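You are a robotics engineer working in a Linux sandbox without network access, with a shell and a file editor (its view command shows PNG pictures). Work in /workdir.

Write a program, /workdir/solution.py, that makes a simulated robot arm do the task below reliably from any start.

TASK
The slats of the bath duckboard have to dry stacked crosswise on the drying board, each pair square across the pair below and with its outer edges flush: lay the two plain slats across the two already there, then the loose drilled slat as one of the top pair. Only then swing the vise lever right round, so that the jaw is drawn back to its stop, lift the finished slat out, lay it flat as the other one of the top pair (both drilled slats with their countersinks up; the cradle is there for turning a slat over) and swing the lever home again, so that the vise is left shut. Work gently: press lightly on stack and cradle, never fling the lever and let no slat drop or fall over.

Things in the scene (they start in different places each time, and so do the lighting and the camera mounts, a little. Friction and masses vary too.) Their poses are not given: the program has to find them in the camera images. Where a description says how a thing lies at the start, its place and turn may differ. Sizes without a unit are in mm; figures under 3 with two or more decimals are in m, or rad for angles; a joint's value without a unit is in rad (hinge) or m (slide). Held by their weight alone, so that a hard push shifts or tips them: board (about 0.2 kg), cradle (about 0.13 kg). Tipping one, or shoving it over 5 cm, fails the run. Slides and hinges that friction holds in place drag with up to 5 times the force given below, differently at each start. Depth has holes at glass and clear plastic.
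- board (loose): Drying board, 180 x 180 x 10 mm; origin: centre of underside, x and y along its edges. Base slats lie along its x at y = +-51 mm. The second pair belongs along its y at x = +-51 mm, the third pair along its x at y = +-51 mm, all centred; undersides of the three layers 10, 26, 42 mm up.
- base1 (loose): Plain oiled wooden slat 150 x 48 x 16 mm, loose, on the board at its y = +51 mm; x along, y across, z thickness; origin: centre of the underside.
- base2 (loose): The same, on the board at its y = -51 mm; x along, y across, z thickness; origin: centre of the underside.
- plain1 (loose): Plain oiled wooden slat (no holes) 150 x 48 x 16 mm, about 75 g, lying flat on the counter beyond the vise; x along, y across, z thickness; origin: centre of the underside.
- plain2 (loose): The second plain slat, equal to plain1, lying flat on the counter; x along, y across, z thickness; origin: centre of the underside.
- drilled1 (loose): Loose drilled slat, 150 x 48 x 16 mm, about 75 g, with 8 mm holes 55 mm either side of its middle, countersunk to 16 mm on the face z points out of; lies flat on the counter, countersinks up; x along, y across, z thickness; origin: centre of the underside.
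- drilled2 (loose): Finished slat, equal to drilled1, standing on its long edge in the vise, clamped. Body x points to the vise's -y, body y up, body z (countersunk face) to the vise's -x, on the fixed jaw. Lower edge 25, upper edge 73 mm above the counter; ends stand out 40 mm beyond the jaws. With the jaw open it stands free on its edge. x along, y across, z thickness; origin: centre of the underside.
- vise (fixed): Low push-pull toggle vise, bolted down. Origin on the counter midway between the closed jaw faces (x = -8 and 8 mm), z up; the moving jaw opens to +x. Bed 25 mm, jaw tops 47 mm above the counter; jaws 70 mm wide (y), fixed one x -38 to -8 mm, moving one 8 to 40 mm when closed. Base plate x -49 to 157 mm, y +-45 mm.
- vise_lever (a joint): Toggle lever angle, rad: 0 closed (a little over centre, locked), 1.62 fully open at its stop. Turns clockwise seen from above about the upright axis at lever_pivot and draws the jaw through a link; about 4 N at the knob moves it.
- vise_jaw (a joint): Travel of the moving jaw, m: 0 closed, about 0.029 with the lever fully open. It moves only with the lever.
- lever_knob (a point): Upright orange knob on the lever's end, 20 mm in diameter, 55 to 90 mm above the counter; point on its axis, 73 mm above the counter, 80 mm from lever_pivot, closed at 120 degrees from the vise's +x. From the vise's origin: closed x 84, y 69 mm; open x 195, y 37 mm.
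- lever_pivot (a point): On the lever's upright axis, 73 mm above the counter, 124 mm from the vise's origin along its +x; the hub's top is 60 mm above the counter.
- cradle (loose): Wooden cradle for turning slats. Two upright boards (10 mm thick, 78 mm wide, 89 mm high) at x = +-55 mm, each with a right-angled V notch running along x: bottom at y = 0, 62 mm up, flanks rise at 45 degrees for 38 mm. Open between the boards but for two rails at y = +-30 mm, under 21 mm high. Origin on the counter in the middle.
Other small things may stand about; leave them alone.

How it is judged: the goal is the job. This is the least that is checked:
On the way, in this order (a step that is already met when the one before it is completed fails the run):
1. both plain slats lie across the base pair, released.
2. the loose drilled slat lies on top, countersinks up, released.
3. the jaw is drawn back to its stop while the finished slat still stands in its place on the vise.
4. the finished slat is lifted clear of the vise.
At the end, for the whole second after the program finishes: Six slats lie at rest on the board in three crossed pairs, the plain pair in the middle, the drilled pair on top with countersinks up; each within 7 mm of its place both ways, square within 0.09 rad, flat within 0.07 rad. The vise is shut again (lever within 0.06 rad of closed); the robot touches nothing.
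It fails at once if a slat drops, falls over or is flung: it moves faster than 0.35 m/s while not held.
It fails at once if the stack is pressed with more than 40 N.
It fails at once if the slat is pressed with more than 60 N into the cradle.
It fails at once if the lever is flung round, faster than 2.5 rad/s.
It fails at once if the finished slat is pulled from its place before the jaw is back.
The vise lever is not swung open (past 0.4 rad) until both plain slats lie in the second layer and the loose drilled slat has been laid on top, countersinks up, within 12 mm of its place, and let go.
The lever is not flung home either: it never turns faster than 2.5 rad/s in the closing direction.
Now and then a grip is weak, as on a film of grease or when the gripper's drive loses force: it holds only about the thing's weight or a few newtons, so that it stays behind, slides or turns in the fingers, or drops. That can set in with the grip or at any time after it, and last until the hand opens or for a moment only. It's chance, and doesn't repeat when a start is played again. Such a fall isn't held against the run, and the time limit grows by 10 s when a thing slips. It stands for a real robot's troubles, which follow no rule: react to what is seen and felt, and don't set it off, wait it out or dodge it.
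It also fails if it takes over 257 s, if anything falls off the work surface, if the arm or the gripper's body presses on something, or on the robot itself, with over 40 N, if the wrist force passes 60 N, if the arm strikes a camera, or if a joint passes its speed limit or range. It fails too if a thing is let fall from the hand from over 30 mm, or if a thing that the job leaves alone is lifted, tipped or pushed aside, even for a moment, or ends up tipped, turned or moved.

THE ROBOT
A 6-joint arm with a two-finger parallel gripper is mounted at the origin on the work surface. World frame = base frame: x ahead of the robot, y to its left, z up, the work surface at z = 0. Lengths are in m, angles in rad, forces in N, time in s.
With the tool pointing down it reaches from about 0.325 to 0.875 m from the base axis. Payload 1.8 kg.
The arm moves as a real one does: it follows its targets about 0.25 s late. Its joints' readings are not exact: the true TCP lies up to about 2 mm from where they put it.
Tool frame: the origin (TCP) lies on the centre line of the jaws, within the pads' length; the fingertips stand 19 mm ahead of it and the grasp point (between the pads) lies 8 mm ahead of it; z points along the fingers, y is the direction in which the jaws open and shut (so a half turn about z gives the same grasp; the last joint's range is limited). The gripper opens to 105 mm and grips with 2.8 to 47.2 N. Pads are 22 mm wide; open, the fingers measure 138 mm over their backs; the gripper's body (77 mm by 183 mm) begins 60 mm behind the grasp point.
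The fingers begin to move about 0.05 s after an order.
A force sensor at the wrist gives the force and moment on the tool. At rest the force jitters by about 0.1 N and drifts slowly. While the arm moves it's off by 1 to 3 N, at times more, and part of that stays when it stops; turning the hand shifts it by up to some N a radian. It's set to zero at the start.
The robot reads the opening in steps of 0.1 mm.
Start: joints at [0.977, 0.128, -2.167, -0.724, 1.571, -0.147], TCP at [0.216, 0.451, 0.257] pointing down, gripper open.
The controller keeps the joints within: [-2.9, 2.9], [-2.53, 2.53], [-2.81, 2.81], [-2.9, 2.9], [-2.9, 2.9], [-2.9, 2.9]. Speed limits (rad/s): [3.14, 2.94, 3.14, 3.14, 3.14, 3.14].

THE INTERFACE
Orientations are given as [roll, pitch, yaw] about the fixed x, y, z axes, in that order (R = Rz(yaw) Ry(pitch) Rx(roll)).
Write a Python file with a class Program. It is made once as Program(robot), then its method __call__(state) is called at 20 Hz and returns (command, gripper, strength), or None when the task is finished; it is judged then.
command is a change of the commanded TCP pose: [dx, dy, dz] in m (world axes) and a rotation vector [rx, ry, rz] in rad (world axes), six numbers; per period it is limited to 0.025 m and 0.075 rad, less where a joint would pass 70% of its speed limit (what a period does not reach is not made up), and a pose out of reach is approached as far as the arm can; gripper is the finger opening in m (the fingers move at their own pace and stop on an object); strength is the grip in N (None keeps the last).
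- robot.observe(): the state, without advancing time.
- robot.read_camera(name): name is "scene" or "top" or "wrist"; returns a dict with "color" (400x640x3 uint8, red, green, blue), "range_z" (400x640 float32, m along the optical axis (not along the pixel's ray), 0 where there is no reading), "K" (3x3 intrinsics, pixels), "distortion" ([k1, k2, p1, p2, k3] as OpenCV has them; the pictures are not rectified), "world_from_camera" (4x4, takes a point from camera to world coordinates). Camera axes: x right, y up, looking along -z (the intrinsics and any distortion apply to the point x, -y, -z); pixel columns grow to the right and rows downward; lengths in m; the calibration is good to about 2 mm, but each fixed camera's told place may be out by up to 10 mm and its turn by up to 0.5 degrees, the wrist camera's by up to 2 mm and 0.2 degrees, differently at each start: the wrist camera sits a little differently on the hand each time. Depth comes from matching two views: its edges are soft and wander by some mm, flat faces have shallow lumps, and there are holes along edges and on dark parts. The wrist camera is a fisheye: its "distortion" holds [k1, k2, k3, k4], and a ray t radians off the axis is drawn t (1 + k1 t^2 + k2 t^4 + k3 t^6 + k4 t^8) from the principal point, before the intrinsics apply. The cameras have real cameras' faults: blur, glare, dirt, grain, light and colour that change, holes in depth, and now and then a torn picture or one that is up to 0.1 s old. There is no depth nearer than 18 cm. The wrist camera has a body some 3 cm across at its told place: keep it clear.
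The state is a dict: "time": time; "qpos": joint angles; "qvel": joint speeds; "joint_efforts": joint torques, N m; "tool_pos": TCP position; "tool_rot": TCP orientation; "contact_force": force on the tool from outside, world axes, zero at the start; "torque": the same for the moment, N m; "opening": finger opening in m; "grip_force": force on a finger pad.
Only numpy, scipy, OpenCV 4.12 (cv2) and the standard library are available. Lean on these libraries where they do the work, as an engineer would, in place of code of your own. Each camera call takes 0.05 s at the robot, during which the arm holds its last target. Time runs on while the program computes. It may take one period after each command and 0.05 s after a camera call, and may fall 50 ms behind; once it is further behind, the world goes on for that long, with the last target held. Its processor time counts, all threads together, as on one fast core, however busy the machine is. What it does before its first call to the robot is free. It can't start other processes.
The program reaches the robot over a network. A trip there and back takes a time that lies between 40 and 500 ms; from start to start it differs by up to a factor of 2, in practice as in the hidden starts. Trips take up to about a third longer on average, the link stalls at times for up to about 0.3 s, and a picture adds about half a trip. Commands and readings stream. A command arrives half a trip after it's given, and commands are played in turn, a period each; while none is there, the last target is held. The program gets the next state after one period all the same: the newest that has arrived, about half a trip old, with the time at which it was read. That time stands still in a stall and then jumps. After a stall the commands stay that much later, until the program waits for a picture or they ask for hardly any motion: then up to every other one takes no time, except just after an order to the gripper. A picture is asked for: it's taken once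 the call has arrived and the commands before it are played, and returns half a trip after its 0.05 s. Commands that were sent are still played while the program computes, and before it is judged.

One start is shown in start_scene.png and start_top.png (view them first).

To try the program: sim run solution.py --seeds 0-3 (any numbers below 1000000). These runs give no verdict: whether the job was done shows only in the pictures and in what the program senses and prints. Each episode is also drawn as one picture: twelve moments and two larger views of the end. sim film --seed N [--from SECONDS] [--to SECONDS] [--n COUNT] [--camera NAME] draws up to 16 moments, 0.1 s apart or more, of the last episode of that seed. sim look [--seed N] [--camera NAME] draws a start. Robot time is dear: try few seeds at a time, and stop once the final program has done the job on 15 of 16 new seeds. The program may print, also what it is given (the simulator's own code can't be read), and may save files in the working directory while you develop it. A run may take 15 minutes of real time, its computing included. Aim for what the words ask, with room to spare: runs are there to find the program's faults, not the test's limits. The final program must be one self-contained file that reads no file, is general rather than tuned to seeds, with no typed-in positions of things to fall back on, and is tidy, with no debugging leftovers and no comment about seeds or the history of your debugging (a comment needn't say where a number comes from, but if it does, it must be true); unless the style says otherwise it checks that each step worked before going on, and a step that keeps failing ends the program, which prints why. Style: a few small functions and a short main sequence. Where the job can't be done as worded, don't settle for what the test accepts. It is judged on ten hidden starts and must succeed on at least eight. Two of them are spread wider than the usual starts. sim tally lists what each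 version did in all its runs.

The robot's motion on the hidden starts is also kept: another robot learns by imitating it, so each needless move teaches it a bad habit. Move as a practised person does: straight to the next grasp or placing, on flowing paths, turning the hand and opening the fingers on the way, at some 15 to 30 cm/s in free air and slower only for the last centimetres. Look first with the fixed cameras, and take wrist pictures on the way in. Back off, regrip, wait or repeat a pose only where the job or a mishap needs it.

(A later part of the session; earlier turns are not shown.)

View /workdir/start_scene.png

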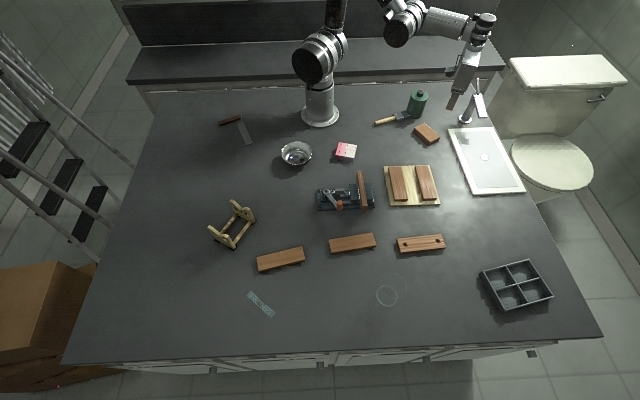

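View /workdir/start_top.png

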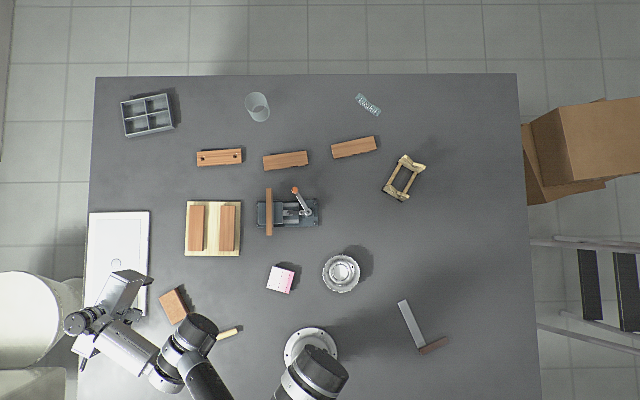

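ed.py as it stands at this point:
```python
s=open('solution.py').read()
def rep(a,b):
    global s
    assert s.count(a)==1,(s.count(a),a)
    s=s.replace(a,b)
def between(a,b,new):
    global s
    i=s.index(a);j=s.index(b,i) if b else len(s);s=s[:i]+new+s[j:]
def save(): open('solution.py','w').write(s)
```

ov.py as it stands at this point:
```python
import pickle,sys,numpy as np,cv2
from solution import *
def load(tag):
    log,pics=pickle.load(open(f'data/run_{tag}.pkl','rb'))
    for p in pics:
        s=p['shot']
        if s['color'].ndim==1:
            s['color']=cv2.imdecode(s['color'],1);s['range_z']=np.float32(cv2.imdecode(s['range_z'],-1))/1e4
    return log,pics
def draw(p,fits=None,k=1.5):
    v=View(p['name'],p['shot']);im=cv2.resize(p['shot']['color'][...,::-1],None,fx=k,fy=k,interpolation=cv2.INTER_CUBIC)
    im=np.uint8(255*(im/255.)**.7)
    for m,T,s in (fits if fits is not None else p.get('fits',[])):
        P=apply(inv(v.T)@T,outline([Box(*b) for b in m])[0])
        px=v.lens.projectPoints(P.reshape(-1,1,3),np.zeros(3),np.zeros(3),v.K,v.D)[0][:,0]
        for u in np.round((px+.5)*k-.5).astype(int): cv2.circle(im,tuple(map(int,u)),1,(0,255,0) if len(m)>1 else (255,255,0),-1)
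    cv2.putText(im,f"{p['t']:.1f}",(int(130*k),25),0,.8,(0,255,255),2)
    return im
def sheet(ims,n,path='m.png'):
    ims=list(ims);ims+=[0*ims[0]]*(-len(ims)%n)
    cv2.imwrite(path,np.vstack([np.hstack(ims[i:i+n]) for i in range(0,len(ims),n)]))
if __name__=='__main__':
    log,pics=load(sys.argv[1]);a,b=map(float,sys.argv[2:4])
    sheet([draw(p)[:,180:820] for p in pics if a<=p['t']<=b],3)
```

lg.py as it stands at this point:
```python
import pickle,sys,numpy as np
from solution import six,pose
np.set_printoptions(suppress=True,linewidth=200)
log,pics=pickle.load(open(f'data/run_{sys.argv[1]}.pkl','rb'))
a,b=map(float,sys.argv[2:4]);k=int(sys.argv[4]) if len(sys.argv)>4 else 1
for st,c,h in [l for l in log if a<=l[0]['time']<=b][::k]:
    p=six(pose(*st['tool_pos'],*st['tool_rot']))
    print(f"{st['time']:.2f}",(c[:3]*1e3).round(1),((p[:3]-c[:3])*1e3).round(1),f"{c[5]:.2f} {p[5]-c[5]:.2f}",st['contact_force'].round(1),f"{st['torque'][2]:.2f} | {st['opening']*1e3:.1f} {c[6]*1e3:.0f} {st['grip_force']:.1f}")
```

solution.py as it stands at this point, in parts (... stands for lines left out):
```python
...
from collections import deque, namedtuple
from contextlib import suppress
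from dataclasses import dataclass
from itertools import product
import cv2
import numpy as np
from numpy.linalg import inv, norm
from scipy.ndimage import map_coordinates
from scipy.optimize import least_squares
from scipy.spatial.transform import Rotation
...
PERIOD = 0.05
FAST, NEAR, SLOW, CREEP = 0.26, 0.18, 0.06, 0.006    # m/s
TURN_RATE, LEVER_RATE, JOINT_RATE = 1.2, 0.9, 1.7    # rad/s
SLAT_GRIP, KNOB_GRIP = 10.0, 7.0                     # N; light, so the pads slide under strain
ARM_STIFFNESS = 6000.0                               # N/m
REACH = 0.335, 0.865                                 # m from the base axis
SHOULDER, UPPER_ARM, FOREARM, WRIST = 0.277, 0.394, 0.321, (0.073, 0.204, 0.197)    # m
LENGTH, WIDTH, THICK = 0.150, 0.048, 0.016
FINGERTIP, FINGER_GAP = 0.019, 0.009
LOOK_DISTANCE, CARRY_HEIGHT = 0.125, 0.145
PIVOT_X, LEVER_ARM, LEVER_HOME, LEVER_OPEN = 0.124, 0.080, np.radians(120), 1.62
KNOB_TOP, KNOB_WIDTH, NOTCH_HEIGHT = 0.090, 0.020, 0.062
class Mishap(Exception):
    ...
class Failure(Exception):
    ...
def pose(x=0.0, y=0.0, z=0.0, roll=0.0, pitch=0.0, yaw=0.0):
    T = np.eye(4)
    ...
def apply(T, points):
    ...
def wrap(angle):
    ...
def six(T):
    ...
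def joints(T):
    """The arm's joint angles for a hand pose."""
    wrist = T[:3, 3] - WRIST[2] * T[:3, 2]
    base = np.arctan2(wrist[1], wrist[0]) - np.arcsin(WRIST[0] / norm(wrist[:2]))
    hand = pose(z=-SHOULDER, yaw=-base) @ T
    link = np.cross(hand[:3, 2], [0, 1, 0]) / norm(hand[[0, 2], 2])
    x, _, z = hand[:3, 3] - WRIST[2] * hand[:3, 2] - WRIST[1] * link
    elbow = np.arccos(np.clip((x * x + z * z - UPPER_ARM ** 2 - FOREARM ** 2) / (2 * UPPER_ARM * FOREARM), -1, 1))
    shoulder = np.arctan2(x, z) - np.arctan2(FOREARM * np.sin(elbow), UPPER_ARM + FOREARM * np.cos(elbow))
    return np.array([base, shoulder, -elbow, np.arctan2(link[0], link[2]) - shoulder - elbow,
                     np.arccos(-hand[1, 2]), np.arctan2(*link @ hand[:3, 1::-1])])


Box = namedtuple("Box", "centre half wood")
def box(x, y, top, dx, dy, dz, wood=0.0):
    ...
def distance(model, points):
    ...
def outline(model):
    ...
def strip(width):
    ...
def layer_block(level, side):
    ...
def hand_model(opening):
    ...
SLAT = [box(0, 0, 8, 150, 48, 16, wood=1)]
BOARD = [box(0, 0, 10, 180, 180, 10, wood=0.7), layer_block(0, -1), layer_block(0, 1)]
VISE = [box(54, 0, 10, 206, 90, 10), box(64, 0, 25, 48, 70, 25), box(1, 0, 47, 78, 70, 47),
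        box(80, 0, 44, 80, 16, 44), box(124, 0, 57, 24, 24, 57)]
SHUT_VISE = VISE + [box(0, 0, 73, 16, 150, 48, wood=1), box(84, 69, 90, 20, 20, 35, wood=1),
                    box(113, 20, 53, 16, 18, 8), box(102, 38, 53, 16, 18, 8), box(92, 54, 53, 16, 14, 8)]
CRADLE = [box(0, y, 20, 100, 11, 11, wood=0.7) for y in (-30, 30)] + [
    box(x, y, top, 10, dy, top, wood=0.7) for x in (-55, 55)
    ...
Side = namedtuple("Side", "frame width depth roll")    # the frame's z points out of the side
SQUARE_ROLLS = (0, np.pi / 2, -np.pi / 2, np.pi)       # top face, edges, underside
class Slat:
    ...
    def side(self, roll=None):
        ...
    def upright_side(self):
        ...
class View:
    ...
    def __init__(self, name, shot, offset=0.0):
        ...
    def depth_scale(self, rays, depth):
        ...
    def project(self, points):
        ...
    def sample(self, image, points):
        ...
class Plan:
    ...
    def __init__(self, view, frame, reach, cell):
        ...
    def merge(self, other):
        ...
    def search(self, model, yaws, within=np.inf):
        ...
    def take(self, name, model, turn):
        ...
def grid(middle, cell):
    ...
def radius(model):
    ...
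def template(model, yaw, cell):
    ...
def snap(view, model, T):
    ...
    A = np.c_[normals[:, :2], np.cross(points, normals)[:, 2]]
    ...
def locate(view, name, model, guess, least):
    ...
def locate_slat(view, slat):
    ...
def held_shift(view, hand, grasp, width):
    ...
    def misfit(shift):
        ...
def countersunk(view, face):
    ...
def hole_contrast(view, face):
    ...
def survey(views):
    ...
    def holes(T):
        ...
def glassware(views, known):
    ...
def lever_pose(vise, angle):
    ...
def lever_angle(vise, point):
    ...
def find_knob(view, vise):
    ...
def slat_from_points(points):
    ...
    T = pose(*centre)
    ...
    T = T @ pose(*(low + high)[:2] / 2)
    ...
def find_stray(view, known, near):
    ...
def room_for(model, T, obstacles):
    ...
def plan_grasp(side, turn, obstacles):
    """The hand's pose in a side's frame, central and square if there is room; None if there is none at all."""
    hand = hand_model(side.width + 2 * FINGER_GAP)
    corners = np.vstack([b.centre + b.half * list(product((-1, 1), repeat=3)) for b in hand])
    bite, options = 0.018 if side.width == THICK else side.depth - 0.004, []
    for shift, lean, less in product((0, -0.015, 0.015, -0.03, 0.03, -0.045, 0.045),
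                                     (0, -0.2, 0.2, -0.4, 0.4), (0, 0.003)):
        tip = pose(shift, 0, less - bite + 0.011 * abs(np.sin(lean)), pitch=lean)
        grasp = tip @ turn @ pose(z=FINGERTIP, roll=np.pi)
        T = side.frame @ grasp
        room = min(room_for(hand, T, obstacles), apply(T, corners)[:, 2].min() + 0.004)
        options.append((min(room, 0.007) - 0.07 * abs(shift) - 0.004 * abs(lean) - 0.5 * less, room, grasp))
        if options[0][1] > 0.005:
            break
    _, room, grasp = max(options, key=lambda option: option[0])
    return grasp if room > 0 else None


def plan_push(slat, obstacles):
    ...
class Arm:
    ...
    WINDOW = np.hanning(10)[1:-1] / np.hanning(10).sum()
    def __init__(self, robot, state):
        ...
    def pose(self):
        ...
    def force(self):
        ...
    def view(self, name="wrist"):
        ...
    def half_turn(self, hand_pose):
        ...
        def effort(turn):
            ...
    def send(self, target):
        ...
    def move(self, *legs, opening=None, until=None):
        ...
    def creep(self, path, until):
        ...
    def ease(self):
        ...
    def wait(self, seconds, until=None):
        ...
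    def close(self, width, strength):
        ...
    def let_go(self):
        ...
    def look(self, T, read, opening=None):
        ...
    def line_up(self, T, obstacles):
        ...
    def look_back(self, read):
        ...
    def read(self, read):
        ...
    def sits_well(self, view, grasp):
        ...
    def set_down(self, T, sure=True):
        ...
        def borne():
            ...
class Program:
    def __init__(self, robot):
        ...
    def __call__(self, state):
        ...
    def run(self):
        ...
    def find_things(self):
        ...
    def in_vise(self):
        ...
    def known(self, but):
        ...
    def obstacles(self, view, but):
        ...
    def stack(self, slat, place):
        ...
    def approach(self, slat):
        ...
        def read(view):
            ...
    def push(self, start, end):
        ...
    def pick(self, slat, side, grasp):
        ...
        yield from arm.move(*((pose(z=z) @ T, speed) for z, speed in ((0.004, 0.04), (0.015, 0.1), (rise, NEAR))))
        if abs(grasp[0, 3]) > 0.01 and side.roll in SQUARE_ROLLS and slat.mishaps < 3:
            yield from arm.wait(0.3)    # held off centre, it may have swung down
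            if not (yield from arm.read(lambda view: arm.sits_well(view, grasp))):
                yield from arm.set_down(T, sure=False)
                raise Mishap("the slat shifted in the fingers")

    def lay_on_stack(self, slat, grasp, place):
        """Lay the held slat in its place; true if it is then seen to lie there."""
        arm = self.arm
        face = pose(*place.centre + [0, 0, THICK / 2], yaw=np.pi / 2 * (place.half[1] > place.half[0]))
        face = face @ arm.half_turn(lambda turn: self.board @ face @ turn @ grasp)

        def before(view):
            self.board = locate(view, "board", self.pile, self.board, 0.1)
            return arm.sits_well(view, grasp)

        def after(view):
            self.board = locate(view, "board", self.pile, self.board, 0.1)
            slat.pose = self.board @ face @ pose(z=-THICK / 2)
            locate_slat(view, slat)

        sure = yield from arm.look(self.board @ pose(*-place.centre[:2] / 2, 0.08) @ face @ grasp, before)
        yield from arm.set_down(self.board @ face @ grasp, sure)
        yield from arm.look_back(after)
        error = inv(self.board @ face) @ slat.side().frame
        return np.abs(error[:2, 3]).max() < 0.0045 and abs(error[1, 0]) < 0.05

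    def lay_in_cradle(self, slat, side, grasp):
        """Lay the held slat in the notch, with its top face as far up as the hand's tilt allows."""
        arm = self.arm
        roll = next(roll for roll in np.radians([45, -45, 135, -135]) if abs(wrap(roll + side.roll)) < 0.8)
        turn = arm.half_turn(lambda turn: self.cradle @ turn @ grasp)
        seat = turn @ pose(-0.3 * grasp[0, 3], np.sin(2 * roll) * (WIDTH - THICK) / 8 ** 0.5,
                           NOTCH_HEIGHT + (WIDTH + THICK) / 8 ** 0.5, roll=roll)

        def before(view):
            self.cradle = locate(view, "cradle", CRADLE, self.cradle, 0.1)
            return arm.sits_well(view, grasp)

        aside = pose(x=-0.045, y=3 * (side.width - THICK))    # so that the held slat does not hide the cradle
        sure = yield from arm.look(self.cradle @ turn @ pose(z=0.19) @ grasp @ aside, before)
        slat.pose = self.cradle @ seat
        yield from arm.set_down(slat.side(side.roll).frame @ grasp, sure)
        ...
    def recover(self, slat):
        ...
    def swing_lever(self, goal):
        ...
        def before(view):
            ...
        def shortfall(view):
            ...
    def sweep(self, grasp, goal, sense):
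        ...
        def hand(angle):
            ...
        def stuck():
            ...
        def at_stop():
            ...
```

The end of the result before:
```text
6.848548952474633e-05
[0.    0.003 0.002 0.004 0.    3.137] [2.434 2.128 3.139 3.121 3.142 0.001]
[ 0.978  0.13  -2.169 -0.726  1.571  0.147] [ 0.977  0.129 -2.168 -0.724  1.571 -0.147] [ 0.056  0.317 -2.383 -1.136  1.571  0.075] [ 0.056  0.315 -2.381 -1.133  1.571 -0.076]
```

```bash
cd /workdir && python - <<'E'
from ed import *
rep("np.arccos(-hand[1, 2]), np.arctan2(*link @ hand[:3, 1::-1])])","np.arccos(-hand[1, 2]), -np.arctan2(*link @ hand[:3, 1::-1])])")
rep('''        options.append((min(room, 0.007) - 0.07 * abs(shift) - 0.004 * abs(lean) - 0.5 * less, room, grasp))
''','''        cost = 0.07 * abs(shift) + 0.004 * abs(lean) + 0.5 * less + (not -2.8 < joints(T)[2] < -0.3)
        options.append((min(room, 0.007) - cost, room, grasp))
''')
save()
E
cat > t19.py <<'E'
from ov import *
np.set_printoptions(precision=3,suppress=True)
log,pics=load('3886_129')
p=[p for p in pics if 50<p['t']<51][0];v=View('wrist',p['shot']);S=p['fits'][0][1]@pose(z=THICK)
pts=v.cloud[::4,::4].reshape(-1,3);pts=pts[pts[:,2]>.006];x,y,z=apply(inv(S),pts).T
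pts=pts[~((abs(x)<.087)&(abs(y)<.03)&(z<.008))&(np.hypot(x,y)<.22)]
hand=hand_model(.066)
for sh in (0,-.015,.015,-.03,.03):
  for lean in (0,-.2,-.4,.2):
    g=pose(sh,0,-.012+.011*abs(np.sin(lean)),pitch=lean)@pose(z=FINGERTIP,roll=np.pi);T=S@g
    q=apply(inv(T),pts);d=distance(hand,q);i=np.argsort(d)[2];print(sh,lean,d[i].round(4),pts[i],q[i])
cv2.imwrite('m.png',draw(p))
E
python t19.py
```

View /workdir/m.png

```text
0 0 -0.0109 [ 0.524 -0.167  0.09 ] [-0.024  0.081 -0.072]
0 -0.2 -0.0125 [ 0.524 -0.17   0.089] [-0.008  0.079 -0.072]
0 -0.4 -0.0125 [ 0.524 -0.17   0.089] [ 0.009  0.079 -0.07 ]
0 0.2 -0.0001 [ 0.52  -0.169  0.085] [-0.038  0.081 -0.057]
-0.015 0 -0.0125 [ 0.524 -0.17   0.089] [-0.011  0.079 -0.07 ]
-0.015 -0.2 -0.0125 [ 0.524 -0.17   0.089] [ 0.007  0.079 -0.069]
-0.015 -0.4 -0.0117 [ 0.529 -0.171  0.09 ] [ 0.02   0.08  -0.068]
-0.015 0.2 -0.0097 [ 0.522 -0.166  0.087] [-0.024  0.082 -0.065]
0.015 0 -0.0022 [ 0.526 -0.16   0.088] [-0.036  0.086 -0.076]
0.015 -0.2 -0.0118 [ 0.527 -0.173  0.089] [-0.027  0.079 -0.075]
0.015 -0.4 -0.0125 [ 0.524 -0.17   0.089] [-0.004  0.079 -0.075]
0.015 0.2 0.0135 [ 0.422 -0.175  0.088] [ 0.026  0.032 -0.025]
-0.03 0 -0.0125 [ 0.524 -0.17   0.089] [ 0.004  0.079 -0.07 ]
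-0.03 -0.2 -0.0125 [ 0.524 -0.17   0.089] [ 0.021  0.079 -0.066]
-0.03 -0.4 -0.0074 [ 0.53  -0.174  0.087] [ 0.029  0.081 -0.059]
-0.03 0.2 -0.0125 [ 0.524 -0.17   0.089] [-0.013  0.079 -0.067]
0.03 0 0.0063 [ 0.418 -0.18   0.079] [ 0.019  0.033 -0.01 ]
0.03 -0.2 -0.0054 [ 0.526 -0.16   0.088] [-0.032  0.086 -0.082]
0.03 -0.4 -0.0125 [ 0.524 -0.17   0.089] [-0.018  0.079 -0.081]
0.03 0.2 0.0001 [ 0.422 -0.175  0.08 ] [ 0.013  0.037 -0.016]
```

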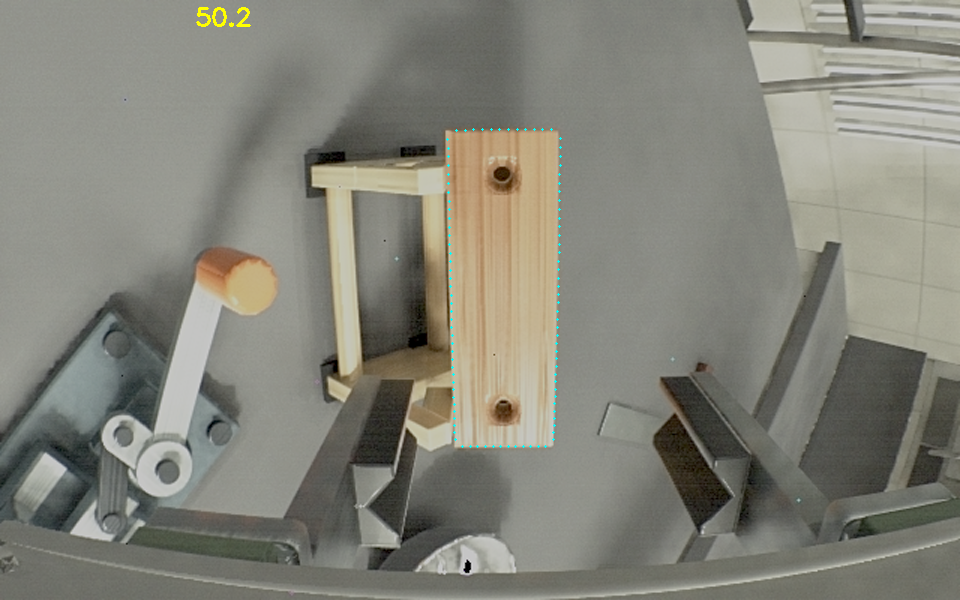

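```bash
cd /workdir && cat t5.py | head -20; cat > t20.py <<'E'
import pickle,glob,numpy as np
from ov import *
np.set_printoptions(precision=0,suppress=True,linewidth=200)
S=[]
for k in range(1,18):
    try: d=pickle.load(open(f'data/s{k}.pkl','rb'))
    except Exception: continue
    S.append((k,[View(n,d[n]) for n in ('top','scene')]))
for f in sorted(glob.glob('data/run_*.pkl')):
    log,pics=load(f[9:-4])
    if pics[0]['name']=='top': S.append((f[9:-4],[View(p['name'],p['shot']) for p in pics[:2]]))
out=[]
for k,views in S:
    try: vise,board,cradle,slats=survey(views)
    except Mishap: continue
    if cradle[0,0]<0: cradle=cradle@pose(yaw=np.pi)
    out.append((vise,board,cradle,[s.pose for s in slats]))
    print(k,'knob open in cradle',apply(inv(cradle),lever_pose(vise,LEVER_OPEN)[:3,3])[:2]*1e3,'cradle',cradle[:2,3]*1e3,round(np.arctan2(cradle[1,0],cradle[0,0]),2),'shut knob in slats',[apply(inv(s.pose),lever_pose(vise,0)[:3,3])[:2]*1e3 for s in slats if norm(s.pose[:2,3]-lever_pose(vise,0)[:2,3])<.14])
pickle.dump(out,open('data/layouts.pkl','wb'))
E
python t20.py
```

```text
import os;os.environ['OPENBLAS_NUM_THREADS']='1'
from solution import *
import solution as S,pickle,time
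np.set_printoptions(precision=3,suppress=True,linewidth=200)
hc=S.hole_contrast;rec=[]
def h(v,f):
    r=hc(v,f);rec.append(round(float(r),2));return r
S.hole_contrast=h
se=Plan.search;sc=[]
def s(self,m,y,within=np.inf):
    r=se(self,m,y,within)
    if within>1: sc.append(round(r[1],2))
    return r
Plan.search=s
for i in range(1,17):
    d=pickle.load(open(f'data/s{i}.pkl','rb'));t=time.process_time();rec.clear();sc.clear();View.rays.clear()
    V=[View(n,d[n]) for n in ('top','scene')]
    vise,board,cradle,slats=survey(V);g=glassware(V,[(VISE,vise)]+[(SLAT,s.pose) for s in slats])
    print(i,f"{time.process_time()-t:.2f}s",sc,rec,len(g)//3,g.mean(0) if len(g) else '',np.ptp(g,axis=0) if len(g) else '')
1 knob open in cradle [-123.  179.] cradle [ 426. -380.] -0.87 shut knob in slats [array([-81., 114.])]
2 knob open in cradle [-98. 147.] cradle [ 394. -268.] -0.87 shut knob in slats [array([57., 66.])]
3 knob open in cradle [-72. 155.] cradle [ 446. -364.] -0.7 shut knob in slats [array([94., 51.])]
4 knob open in cradle [-159.  191.] cradle [ 482. -416.] -0.87 shut knob in slats []
5 knob open in cradle [-42. 232.] cradle [ 374. -316.] -0.7 shut knob in slats [array([-12., 123.])]
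6 knob open in cradle [  7. 178.] cradle [ 454. -320.] -0.87 shut knob in slats [array([-20.,  47.])]
7 knob open in cradle [ 24. 341.] cradle [ 362. -412.] -0.7 shut knob in slats [array([-23., 101.])]
8 knob open in cradle [ 62. 147.] cradle [ 490. -272.] -0.35 shut knob in slats [array([34., 78.])]
9 knob open in cradle [-68. 391.] cradle [ 494. -428.] -0.35 shut knob in slats [array([-54., 105.])]
10 knob open in cradle [-262.  268.] cradle [ 438. -428.] -0.87 shut knob in slats [array([16., 57.])]
11 knob open in cradle [-222.  243.] cradle [ 470. -356.] -0.7 shut knob in slats []
12 knob open in cradle [105. 158.] cradle [ 358. -228.] -0.87 shut knob in slats [array([ 18., 103.])]
13 knob open in cradle [-77. 286.] cradle [ 434. -432.] -0.7 shut knob in slats [array([ 31., 122.])]
14 knob open in cradle [-51. 227.] cradle [ 458. -312.] -0.52 shut knob in slats []
15 knob open in cradle [ 19. 283.] cradle [ 426. -432.] -0.7 shut knob in slats [array([-28.,  48.])]
16 knob open in cradle [-84. 251.] cradle [ 338. -392.] -0.87 shut knob in slats [array([-17., 136.])]
3633_476 knob open in cradle [-36. 301.] cradle [ 354. -340.] -0.7 shut knob in slats [array([-71., 101.])]
3648_313 knob open in cradle [ 38. 174.] cradle [ 454. -320.] -0.7 shut knob in slats [array([-28.,  43.])]
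3649_500 knob open in cradle [-19. 170.] cradle [ 458. -324.] -0.52 shut knob in slats []
3689_149 knob open in cradle [-109.  202.] cradle [ 426. -380.] -0.87 shut knob in slats [array([-75., 102.])]
3702_201 knob open in cradle [-146.  195.] cradle [ 526. -276.] -0.35 shut knob in slats []
3773_559 knob open in cradle [ -5. 138.] cradle [ 418. -252.] -0.7 shut knob in slats []
3778_169 knob open in cradle [ -6. 262.] cradle [ 386. -388.] -0.87 shut knob in slats [array([-5., 51.])]
3851_389 knob open in cradle [-229.  148.] cradle [ 522. -404.] -0.87 shut knob in slats [array([82., 93.])]
3857_307 knob open in cradle [-122.  157.] cradle [ 510. -392.] -0.52 shut knob in slats [array([-46.,  46.])]
3864_447 knob open in cradle [-159.  191.] cradle [ 482. -416.] -0.87 shut knob in slats []
3886_129 knob open in cradle [ 33. 117.] cradle [ 434. -240.] -0.7 shut knob in slats [array([113.,  64.])]
3898_324 knob open in cradle [ 74. 169.] cradle [ 426. -248.] -0.52 shut knob in slats [array([-92.,  91.])]
```

```bash
cd /workdir && cat > t21.py <<'E'
from solution import *
import sys
C=pose(.434,-.24,yaw=-.7)
roll=-np.pi/4
slat=Slat(C@pose(0,np.sin(2*roll)*(WIDTH-THICK)/8**.5,NOTCH_HEIGHT+(WIDTH+THICK)/8**.5,roll=roll),True)
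print(slat.side().frame[:3,2]@C[:3,1])
for y in (.09,.1,.11,.12,.13):
    row=[]
    for x in (-.04,-.02,-.01,0,.01,.02,.04):
        tops=np.vstack([apply(C,outline(CRADLE)[0]),apply(C@pose(x,y,.09),outline([box(0,0,0,20,20,35)])[0])])
        pts=np.vstack([tops]+[tops[tops[:,2]>.06]*[1,1,s] for s in (.8,.6,.4)]);side=slat.side()
        a,b,c=apply(inv(side.frame),pts).T;pts=pts[~((abs(a)<.087)&(abs(b)<.03)&(c<.008))]
        g=plan_grasp(side,pose(),pts)
        row.append('   None         ' if g is None else f"{g[0,3]*1e3:4.0f} {g[0,2]:5.2f} {room_for(hand_model(.066),side.frame@g,pts)*1e3:4.1f} ")
    print(y,'|'.join(row))
E
python t21.py
```

```text
0.7071067811865475
0.09   15  0.00  6.5 |  22 -0.39  6.9 |  22 -0.39  5.9 | -22  0.39  3.1 | -22  0.39  5.9 | -22  0.39  6.9 | -15  0.00  6.5 
0.1    4 -0.20  6.7 |  22 -0.39  6.9 |  22 -0.39  5.9 |   None         | -22  0.39  5.9 | -22  0.39  6.9 |  -4  0.20  6.7 
0.11    4 -0.20  6.5 |  22 -0.39  6.9 |  22 -0.39  6.1 | -22  0.39  0.9 | -22  0.39  6.1 | -22  0.39  6.9 |  -4  0.20  6.5 
0.12    4 -0.20  9.5 |   7 -0.39  6.4 |  22 -0.39  6.1 | -22  0.39  3.6 | -22  0.39  6.1 |  -7  0.39  6.4 |  -4  0.20  9.5 
0.13    4 -0.20 11.4 |   7 -0.39 10.3 |  22 -0.39  6.9 | -22  0.39  5.5 | -22  0.39  6.9 |  -7  0.39 10.3 |  -4  0.20 11.4
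```

```bash
cd /workdir && cat solution.py hooks.py > dev.py; sim run dev.py --seeds 101 | tail -26; python lg.py 3886_129 50 56 3
```

```text
    [21.2] held [-0.4  0.5 -0.2]
    [24.1] board share 0.46 d=(0.3,-0.0,-0.001)
    [24.1] slat share 1.00 d=(0.8,-1.6,0.011)
    [25.6] slat share 1.00 d=(3.3,-1.0,0.027)
    [29.8] board share 0.23 d=(-1.5,0.7,0.001)
    [29.8] held [-0.3 -0.  -2.7]
    [32.5] board share 0.39 d=(0.1,0.3,-0.001)
    [32.5] slat share 0.99 d=(1.3,1.1,0.002)
    [34.7] vise share 0.52 d=(-4.7,2.8,-0.039)
    [34.7] lever -0.006 r=81.1
    [40.1] lever 1.617 r=80.1
    [41.8] slat share 0.85 d=(1.0,-0.6,-0.009)
    [45.8] cradle share 0.52 d=(0.4,-3.3,0.014)
    [45.8] held [-0.8 -0.5  6.5]
    [50.7] slat share 0.83 d=(0.1,-1.9,0.013)
    [50.7] grasp roll 0 (array([0.0074, 0.    , 0.0098]), np.float64(-0.39))
    [56.1] board share 0.12 d=(-1.0,-0.7,0.002)
    [56.1] held [ 0.8  0.  -1.8]
    [58.9] board share 0.19 d=(0.8,0.1,0.001)
    [58.9] slat share 0.82 d=(-0.2,-0.6,0.004)
    [61.9] lever 1.617 r=80.0
    [67.2] lever -0.006 r=81.1
    Done: the slats are stacked and the vise is shut.
    log 3886_129
seed 101 drawn, picture: /workdir/pics/film_43_101.png
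1 run
50.00 [ 497.  -162.   198.1] [-49.8 -60.9 -21.3] -0.68 -0.01 [ 4.3 -1.6 -0.1] 0.09 | 60.7 65 0.0
50.14 [ 497.7 -161.1  194. ] [-37.4 -47.   -8.8] -0.68 -0.02 [ 3.3 -1.5  1.3] 0.06 | 64.1 66 0.0
50.30 [ 492.1 -167.9  185.2] [-17.2 -23.3   7.6] -0.68 -0.02 [ 3.4 -2.8 -0.3] 0.02 | 65.9 66 0.0
50.45 [ 486.5 -174.8  176.3] [ 0.7 -1.6 20.5] -0.68 -0.02 [ 2.6 -2.2 -0.2] 0.01 | 66.0 66 0.0
50.59 [ 480.9 -181.6  167.5] [12.  12.2 29. ] -0.68 -0.01 [ 2.1 -2.4 -0.4] -0.03 | 66.0 66 0.0
50.88 [ 467.  -188.3  152.9] [24.5 15.9 32.3] -0.60 -0.09 [ 2.8 -3.6 -0.7] -0.01 | 66.0 66 0.0
51.02 [ 448.8 -194.8  135.3] [39.5 22.3 43. ] -0.47 -0.21 [ 2.3 -2.9 -0.6] -0.03 | 66.0 66 0.0
51.17 [ 436.2 -202.9  120.4] [48.5 25.9 51.7] -0.39 -0.28 [ 2.5 -3.4 -1.2] -0.01 | 66.0 66 0.0
51.32 [ 434.6 -214.2  110.6] [42.5 31.5 51.2] -0.39 -0.24 [ 2.7 -3.2 -0.4] -0.03 | 66.0 66 0.0
51.48 [ 433.2 -224.1  101.8] [35.3 37.3 49.7] -0.39 -0.18 [ 2.6 -2.5 -1. ] -0.03 | 66.0 66 0.0
51.62 [ 432.5 -229.1   97.5] [28.8 38.5 46. ] -0.39 -0.13 [ 3.  -3.  -0.9] -0.05 | 66.0 66 0.0
51.77 [ 432.5 -229.1   97.5] [22.2 32.8 37.3] -0.39 -0.09 [ 2.5 -2.9 -1.3] -0.05 | 66.0 66 0.0
51.92 [ 432.5 -229.1   97.5] [15.9 23.4 25.8] -0.39 -0.05 [ 3.3 -2.1  1. ] -0.04 | 66.0 66 0.0
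52.08 [ 432.5 -229.1   97.5] [ 8.4 11.1  9.3] -0.39 -0.01 [ 2.6 -2.6 -1. ] -0.05 | 66.0 66 0.0
52.22 [ 432.5 -229.1   97.5] [ 2.6  5.3 -0.6] -0.39 -0.00 [ 2.3 -2.7 -1. ] -0.07 | 66.0 62 0.0
52.38 [ 432.5 -229.1   97.5] [2.1 2.7 0.9] -0.39 0.00 [ 2.6 -2.3 -0.3] -0.05 | 63.1 50 0.0
52.52 [ 432.5 -229.1   97.5] [1.7 1.2 2.5] -0.39 0.00 [ 3.2 -2.6 -0.5] -0.04 | 51.8 38 0.0
52.67 [ 432.6 -229.   101.5] [ 0.7  0.6 -2. ] -0.39 0.00 [ 3.2 -1.7  0.9] -0.00 | 47.6 34 10.0
52.83 [ 432.6 -229.   121.6] [  0.5   0.3 -22.3] -0.39 0.00 [ 3.4 -1.3  3. ] -0.02 | 47.6 34 10.0
52.98 [ 432.6 -229.   149.1] [  0.4   0.2 -49.9] -0.39 0.00 [ 3.4 -1.4  2.8] -0.03 | 47.6 34 10.0
53.12 [ 431.6 -216.   167.7] [ -0.5 -12.2 -67.7] -0.38 -0.01 [ 2.5 -2.3 -2.2] -0.03 | 47.6 34 10.0
53.27 [ 428.8 -177.2  168.3] [  2.6 -51.1 -53.7] -0.35 -0.03 [ 2.3 -1.5 -2.1] -0.04 | 47.6 34 10.0
53.42 [ 426.  -138.4  169. ] [  5.9 -89.9 -32.6] -0.32 -0.06 [ 2.5 -2.6 -0.9] -0.03 | 47.6 34 10.0
53.57 [423.2 -99.5 169.6] [   6.9 -121.7  -12.8] -0.30 -0.09 [ 3.1 -3.8 -1.5] -0.03 | 47.6 34 10.0
53.73 [420.3 -60.7 170.3] [   8.  -132.5   -4.1] -0.27 -0.10 [ 3.2 -3.9 -1.4] -0.04 | 47.6 34 10.0
53.88 [417.5 -21.8 170.9] [   8.9 -135.6   -2.5] -0.25 -0.10 [ 3.9 -2.6 -1. ] -0.03 | 47.6 34 10.0
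54.02 [414.7  17.  171.5] [   9.5 -136.4   -2.2] -0.22 -0.10 [ 3.1 -1.7 -1.7] -0.02 | 47.6 34 10.0
54.17 [411.9  55.9 172.2] [  10.1 -136.6   -1.9] -0.19 -0.10 [ 3.4 -1.5 -1.9] -0.02 | 47.6 34 10.0
54.32 [409.1  94.7 172.8] [  10.7 -138.9   -1.9] -0.17 -0.10 [ 3.  -1.9 -0.6] -0.02 | 47.6 34 10.0
54.47 [406.2 133.6 173.5] [  11.2 -138.9   -1.7] -0.14 -0.10 [ 1.7 -0.7 -0.4] -0.01 | 47.6 34 10.0
54.62 [403.4 172.4 174.1] [  10.9 -136.9   -2. ] -0.11 -0.10 [ 3.  -1.2 -0.4] 0.01 | 47.6 34 10.0
54.77 [400.6 211.3 174.8] [   7.9 -140.    -4.1] -0.09 -0.10 [ 3.  -2.4 -0.9] -0.01 | 47.6 34 10.0
54.92 [397.8 250.1 175.4] [   7.9 -138.4   -4.4] -0.06 -0.10 [ 3.6 -1.5 -0.7] 0.00 | 47.6 34 10.0
55.08 [394.9 289.  176.1] [   8.7 -138.7   -3.5] -0.03 -0.10 [ 3.4  0.3 -1.3] 0.02 | 47.6 34 10.0
55.23 [392.1 327.8 176.7] [  10.  -138.6   -0.3] -0.01 -0.10 [ 3.4 -0.8 -0.4] 0.02 | 47.6 34 10.0
55.37 [389.3 366.7 177.4] [  10.2 -141.2   -1. ] 0.02 -0.10 [ 3.7 -0.3 -0.4] 0.02 | 47.6 34 10.0
55.52 [389.  392.6 173.9] [   7.3 -129.1    1.1] 0.04 -0.09 [ 2.8 -0.9 -1.7] 0.02 | 47.6 34 10.0
55.67 [393.9 392.8 162.4] [  0.3 -88.4  13.4] 0.04 -0.06 [ 2.  -0.2  0.3] 0.03 | 47.6 34 10.0
55.83 [398.8 393.  150.9] [ -6.5 -51.2  25.2] 0.04 -0.03 [ 3.1  0.6 -0.5] 0.04 | 47.6 34 10.0
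55.97 [403.6 393.1 139.4] [-11.8 -24.1  34.8] 0.04 -0.02 [ 2.4 -0.5  0.3] 0.06 | 47.6 34 10.0
```

```bash
cd /workdir && python - <<'E'
from ed import *
rep('''        def before(view):
            self.board = locate(view, "board", self.pile, self.board, 0.1)
            return''','''        def before(view):
            self.locate_board(view)
            return''')
rep('''            self.board = locate(view, "board", self.pile, self.board, 0.1)
            slat.pose''','''            self.locate_board(view)
            slat.pose''')
rep('''    def lay_on_stack(self''','''    def locate_board(self, view):
        """Once a slat has been laid, the board's pose is known well enough to outlast a poor view of it."""
        try:
            self.board = locate(view, "board", self.pile, self.board, 0.1)
        except Mishap:
            if len(self.pile) == len(BOARD):
                raise

    def lay_on_stack(self''')
save()
E
sim run solution.py --seeds 104-107
```

```text
seed 104: ran (69.23 s, 0.68 s of it while the program computed)
  peaks (forces smoothed over 0.04 s; joint_speed as a share of its limit): {'wrist_N': 18.16, 'joint_speed': 0.46}
  printed:
    Done: the slats are stacked and the vise is shut.
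seed 105: ran (77.08 s, 0.72 s of it while the program computed)
  peaks (forces smoothed over 0.04 s; joint_speed as a share of its limit): {'wrist_N': 19.97, 'joint_speed': 0.53}
  printed:
    Trying again: it slipped from the fingers.
    Done: the slats are stacked and the vise is shut.
seed 106: ran (70.69 s, 0.62 s of it while the program computed)
  peaks (forces smoothed over 0.04 s; joint_speed as a share of its limit): {'wrist_N': 19.97, 'joint_speed': 0.49}
  printed:
    Done: the slats are stacked and the vise is shut.
seed 107: ran (81.49 s, 0.42 s of it while the program computed)
  peaks (forces smoothed over 0.04 s; joint_speed as a share of its limit): {'wrist_N': 20.12, 'joint_speed': 0.39}
  printed:
    Trying again: it slipped from the fingers.
    Trying again: it slipped from the fingers.
    Done: the slats are stacked and the vise is shut.
seed 104 drawn, picture: /workdir/pics/film_47_104.png
seed 105 drawn, picture: /workdir/pics/film_47_105.png
seed 106 drawn, picture: /workdir/pics/film_47_106.png
seed 107 drawn, picture: /workdir/pics/film_47_107.png
4 run
```

View /workdir/pics/film_47_107.png

View /workdir/pics/film_47_105.png

```bash
cd /workdir && sim run solution.py --seeds 108-111
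```

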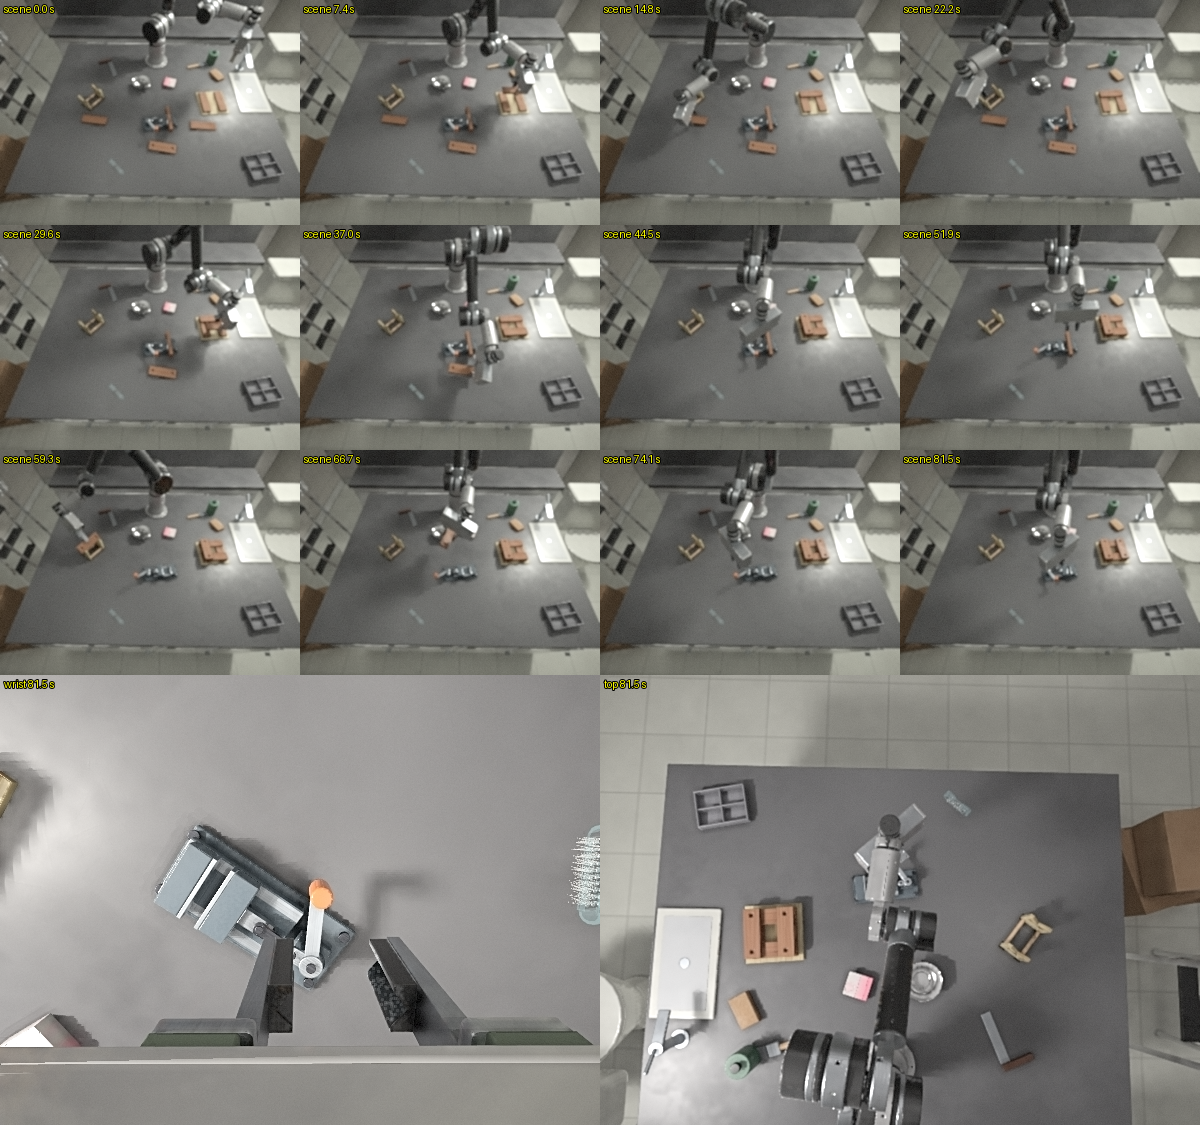

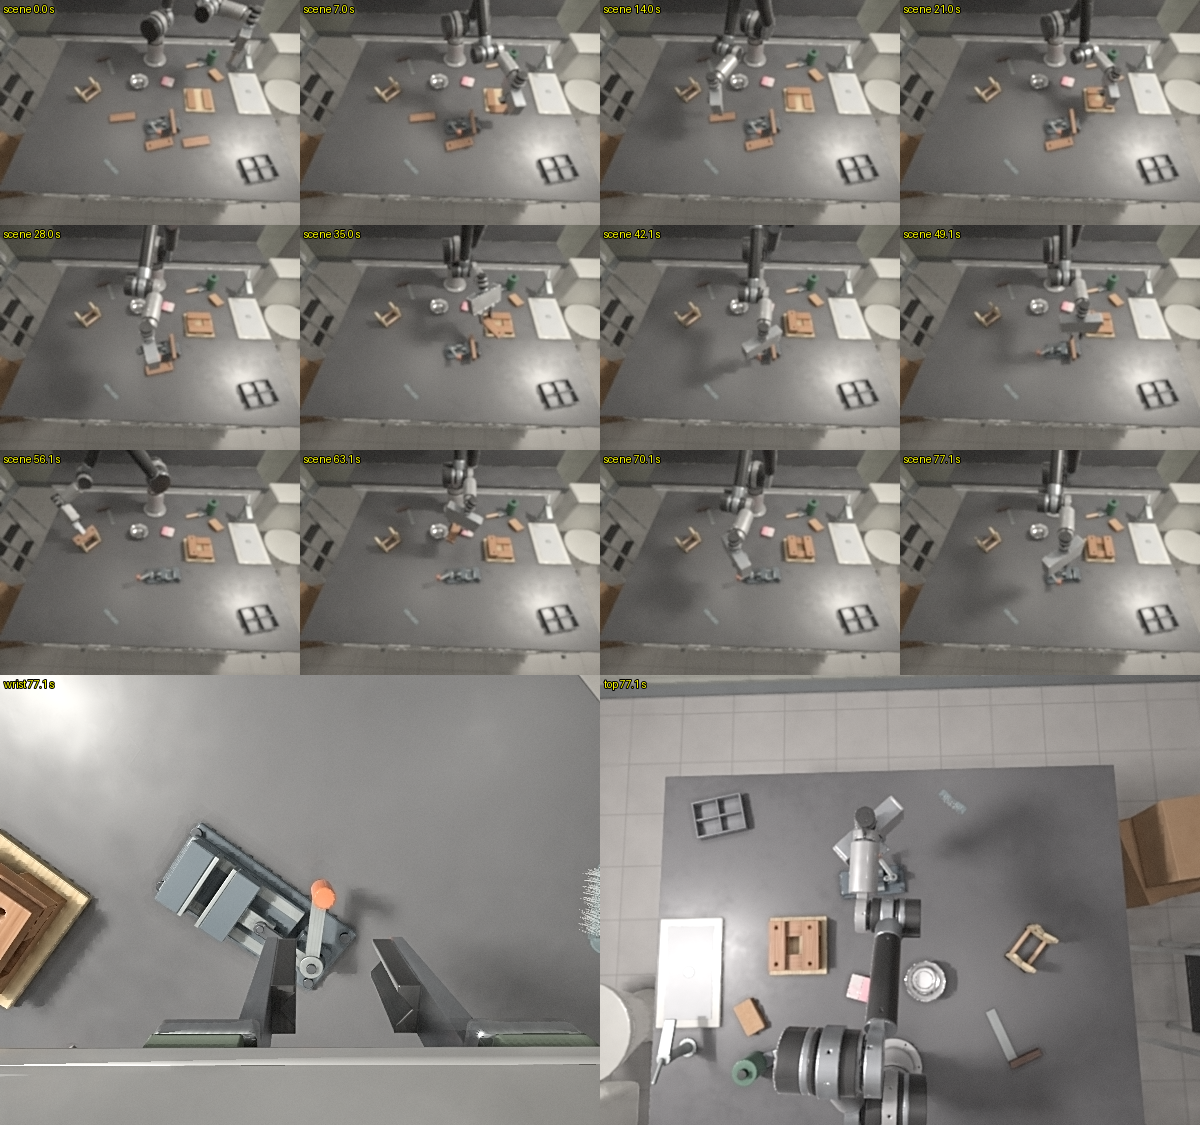

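```text
seed 108: ran (78.59 s, 0.62 s of it while the program computed)
  peaks (forces smoothed over 0.04 s; joint_speed as a share of its limit): {'wrist_N': 18.32, 'joint_speed': 0.5}
  printed:
    Trying again: the slat shifted in the fingers.
    Done: the slats are stacked and the vise is shut.
seed 109: ran (68.98 s, 0.68 s of it while the program computed)
  peaks (forces smoothed over 0.04 s; joint_speed as a share of its limit): {'wrist_N': 20.59, 'joint_speed': 0.52}
  printed:
    Done: the slats are stacked and the vise is shut.
seed 110: ran (70.32 s, 0.73 s of it while the program computed)
  peaks (forces smoothed over 0.04 s; joint_speed as a share of its limit): {'wrist_N': 15.47, 'joint_speed': 0.4}
  printed:
    Trying again: it slipped from the fingers.
    Done: the slats are stacked and the vise is shut.
seed 111: ran (72.38 s, 0.65 s of it while the program computed)
  peaks (forces smoothed over 0.04 s; joint_speed as a share of its limit): {'wrist_N': 18.27, 'joint_speed': 0.39}
  printed:
    Trying again: it slipped from the fingers.
    Done: the slats are stacked and the vise is shut.
seed 108 drawn, picture: /workdir/pics/film_51_108.png
seed 109 drawn, picture: /workdir/pics/film_51_109.png
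seed 110 drawn, picture: /workdir/pics/film_51_110.png
seed 111 drawn, picture: /workdir/pics/film_51_111.png
4 run
```

View /workdir/pics/film_51_108.png

```bash
cd /workdir && sim run solution.py --seeds 112-115
```

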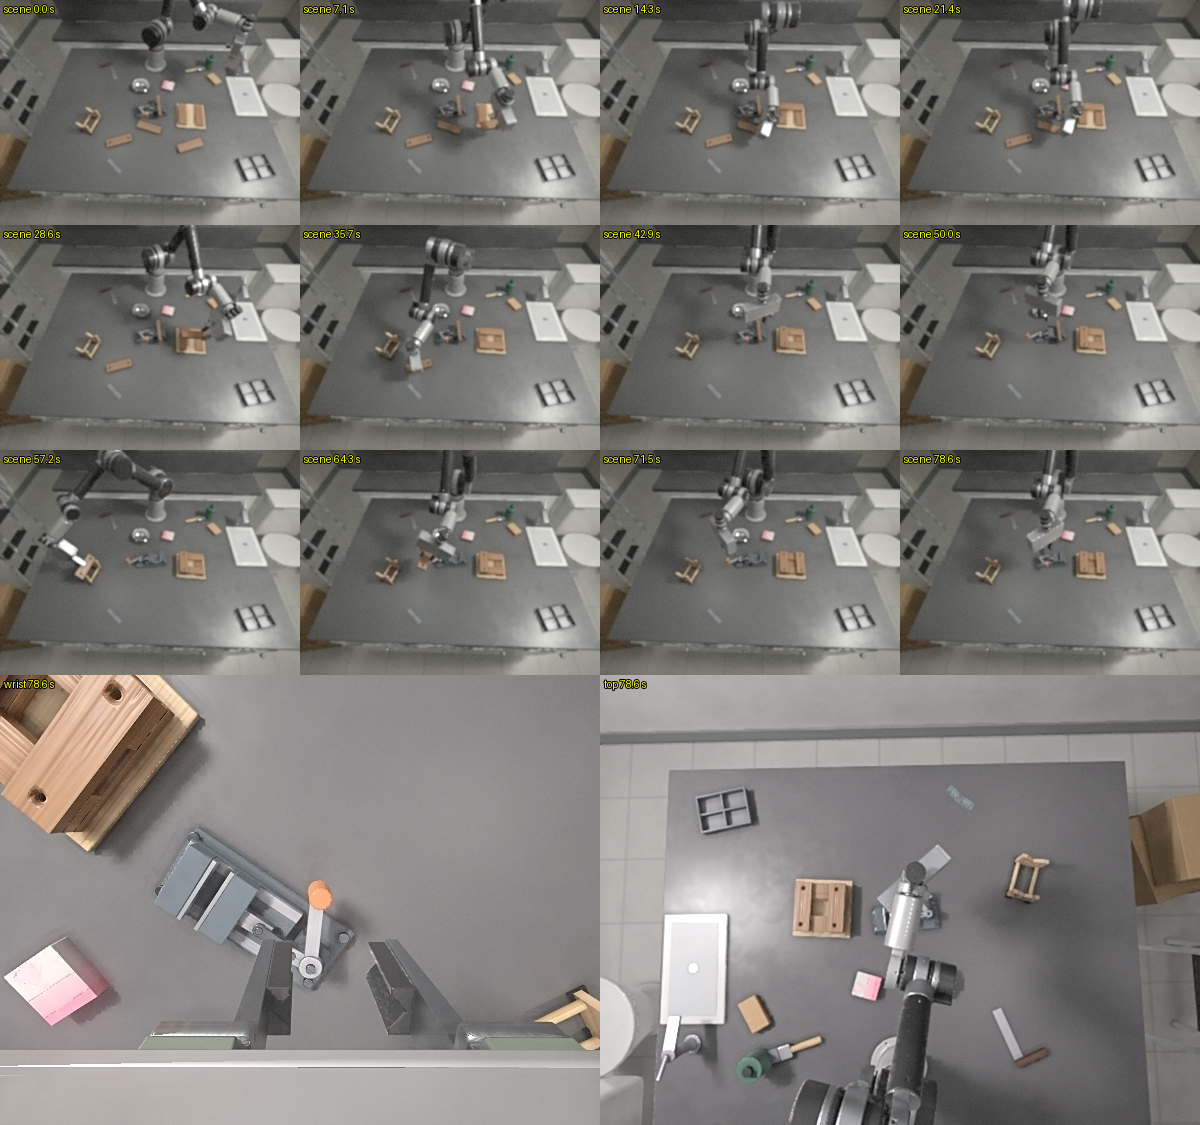

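```text
seed 112: ran (69.34 s, 0.64 s of it while the program computed)
  peaks (forces smoothed over 0.04 s; joint_speed as a share of its limit): {'wrist_N': 15.59, 'joint_speed': 0.51}
  printed:
    Done: the slats are stacked and the vise is shut.
seed 113: ran (68.51 s, 0.62 s of it while the program computed)
  peaks (forces smoothed over 0.04 s; joint_speed as a share of its limit): {'wrist_N': 16.65, 'joint_speed': 0.5}
  printed:
    Done: the slats are stacked and the vise is shut.
seed 114: ran (69.43 s, 0.63 s of it while the program computed)
  peaks (forces smoothed over 0.04 s; joint_speed as a share of its limit): {'wrist_N': 18.93, 'joint_speed': 0.44}
  printed:
    Done: the slats are stacked and the vise is shut.
seed 115: ran (72.52 s, 0.66 s of it while the program computed)
  peaks (forces smoothed over 0.04 s; joint_speed as a share of its limit): {'wrist_N': 18.15, 'joint_speed': 0.38}
  printed:
    Done: the slats are stacked and the vise is shut.
seed 112 drawn, picture: /workdir/pics/film_55_112.png
seed 113 drawn, picture: /workdir/pics/film_55_113.png
seed 114 drawn, picture: /workdir/pics/film_55_114.png
seed 115 drawn, picture: /workdir/pics/film_55_115.png
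4 run
```

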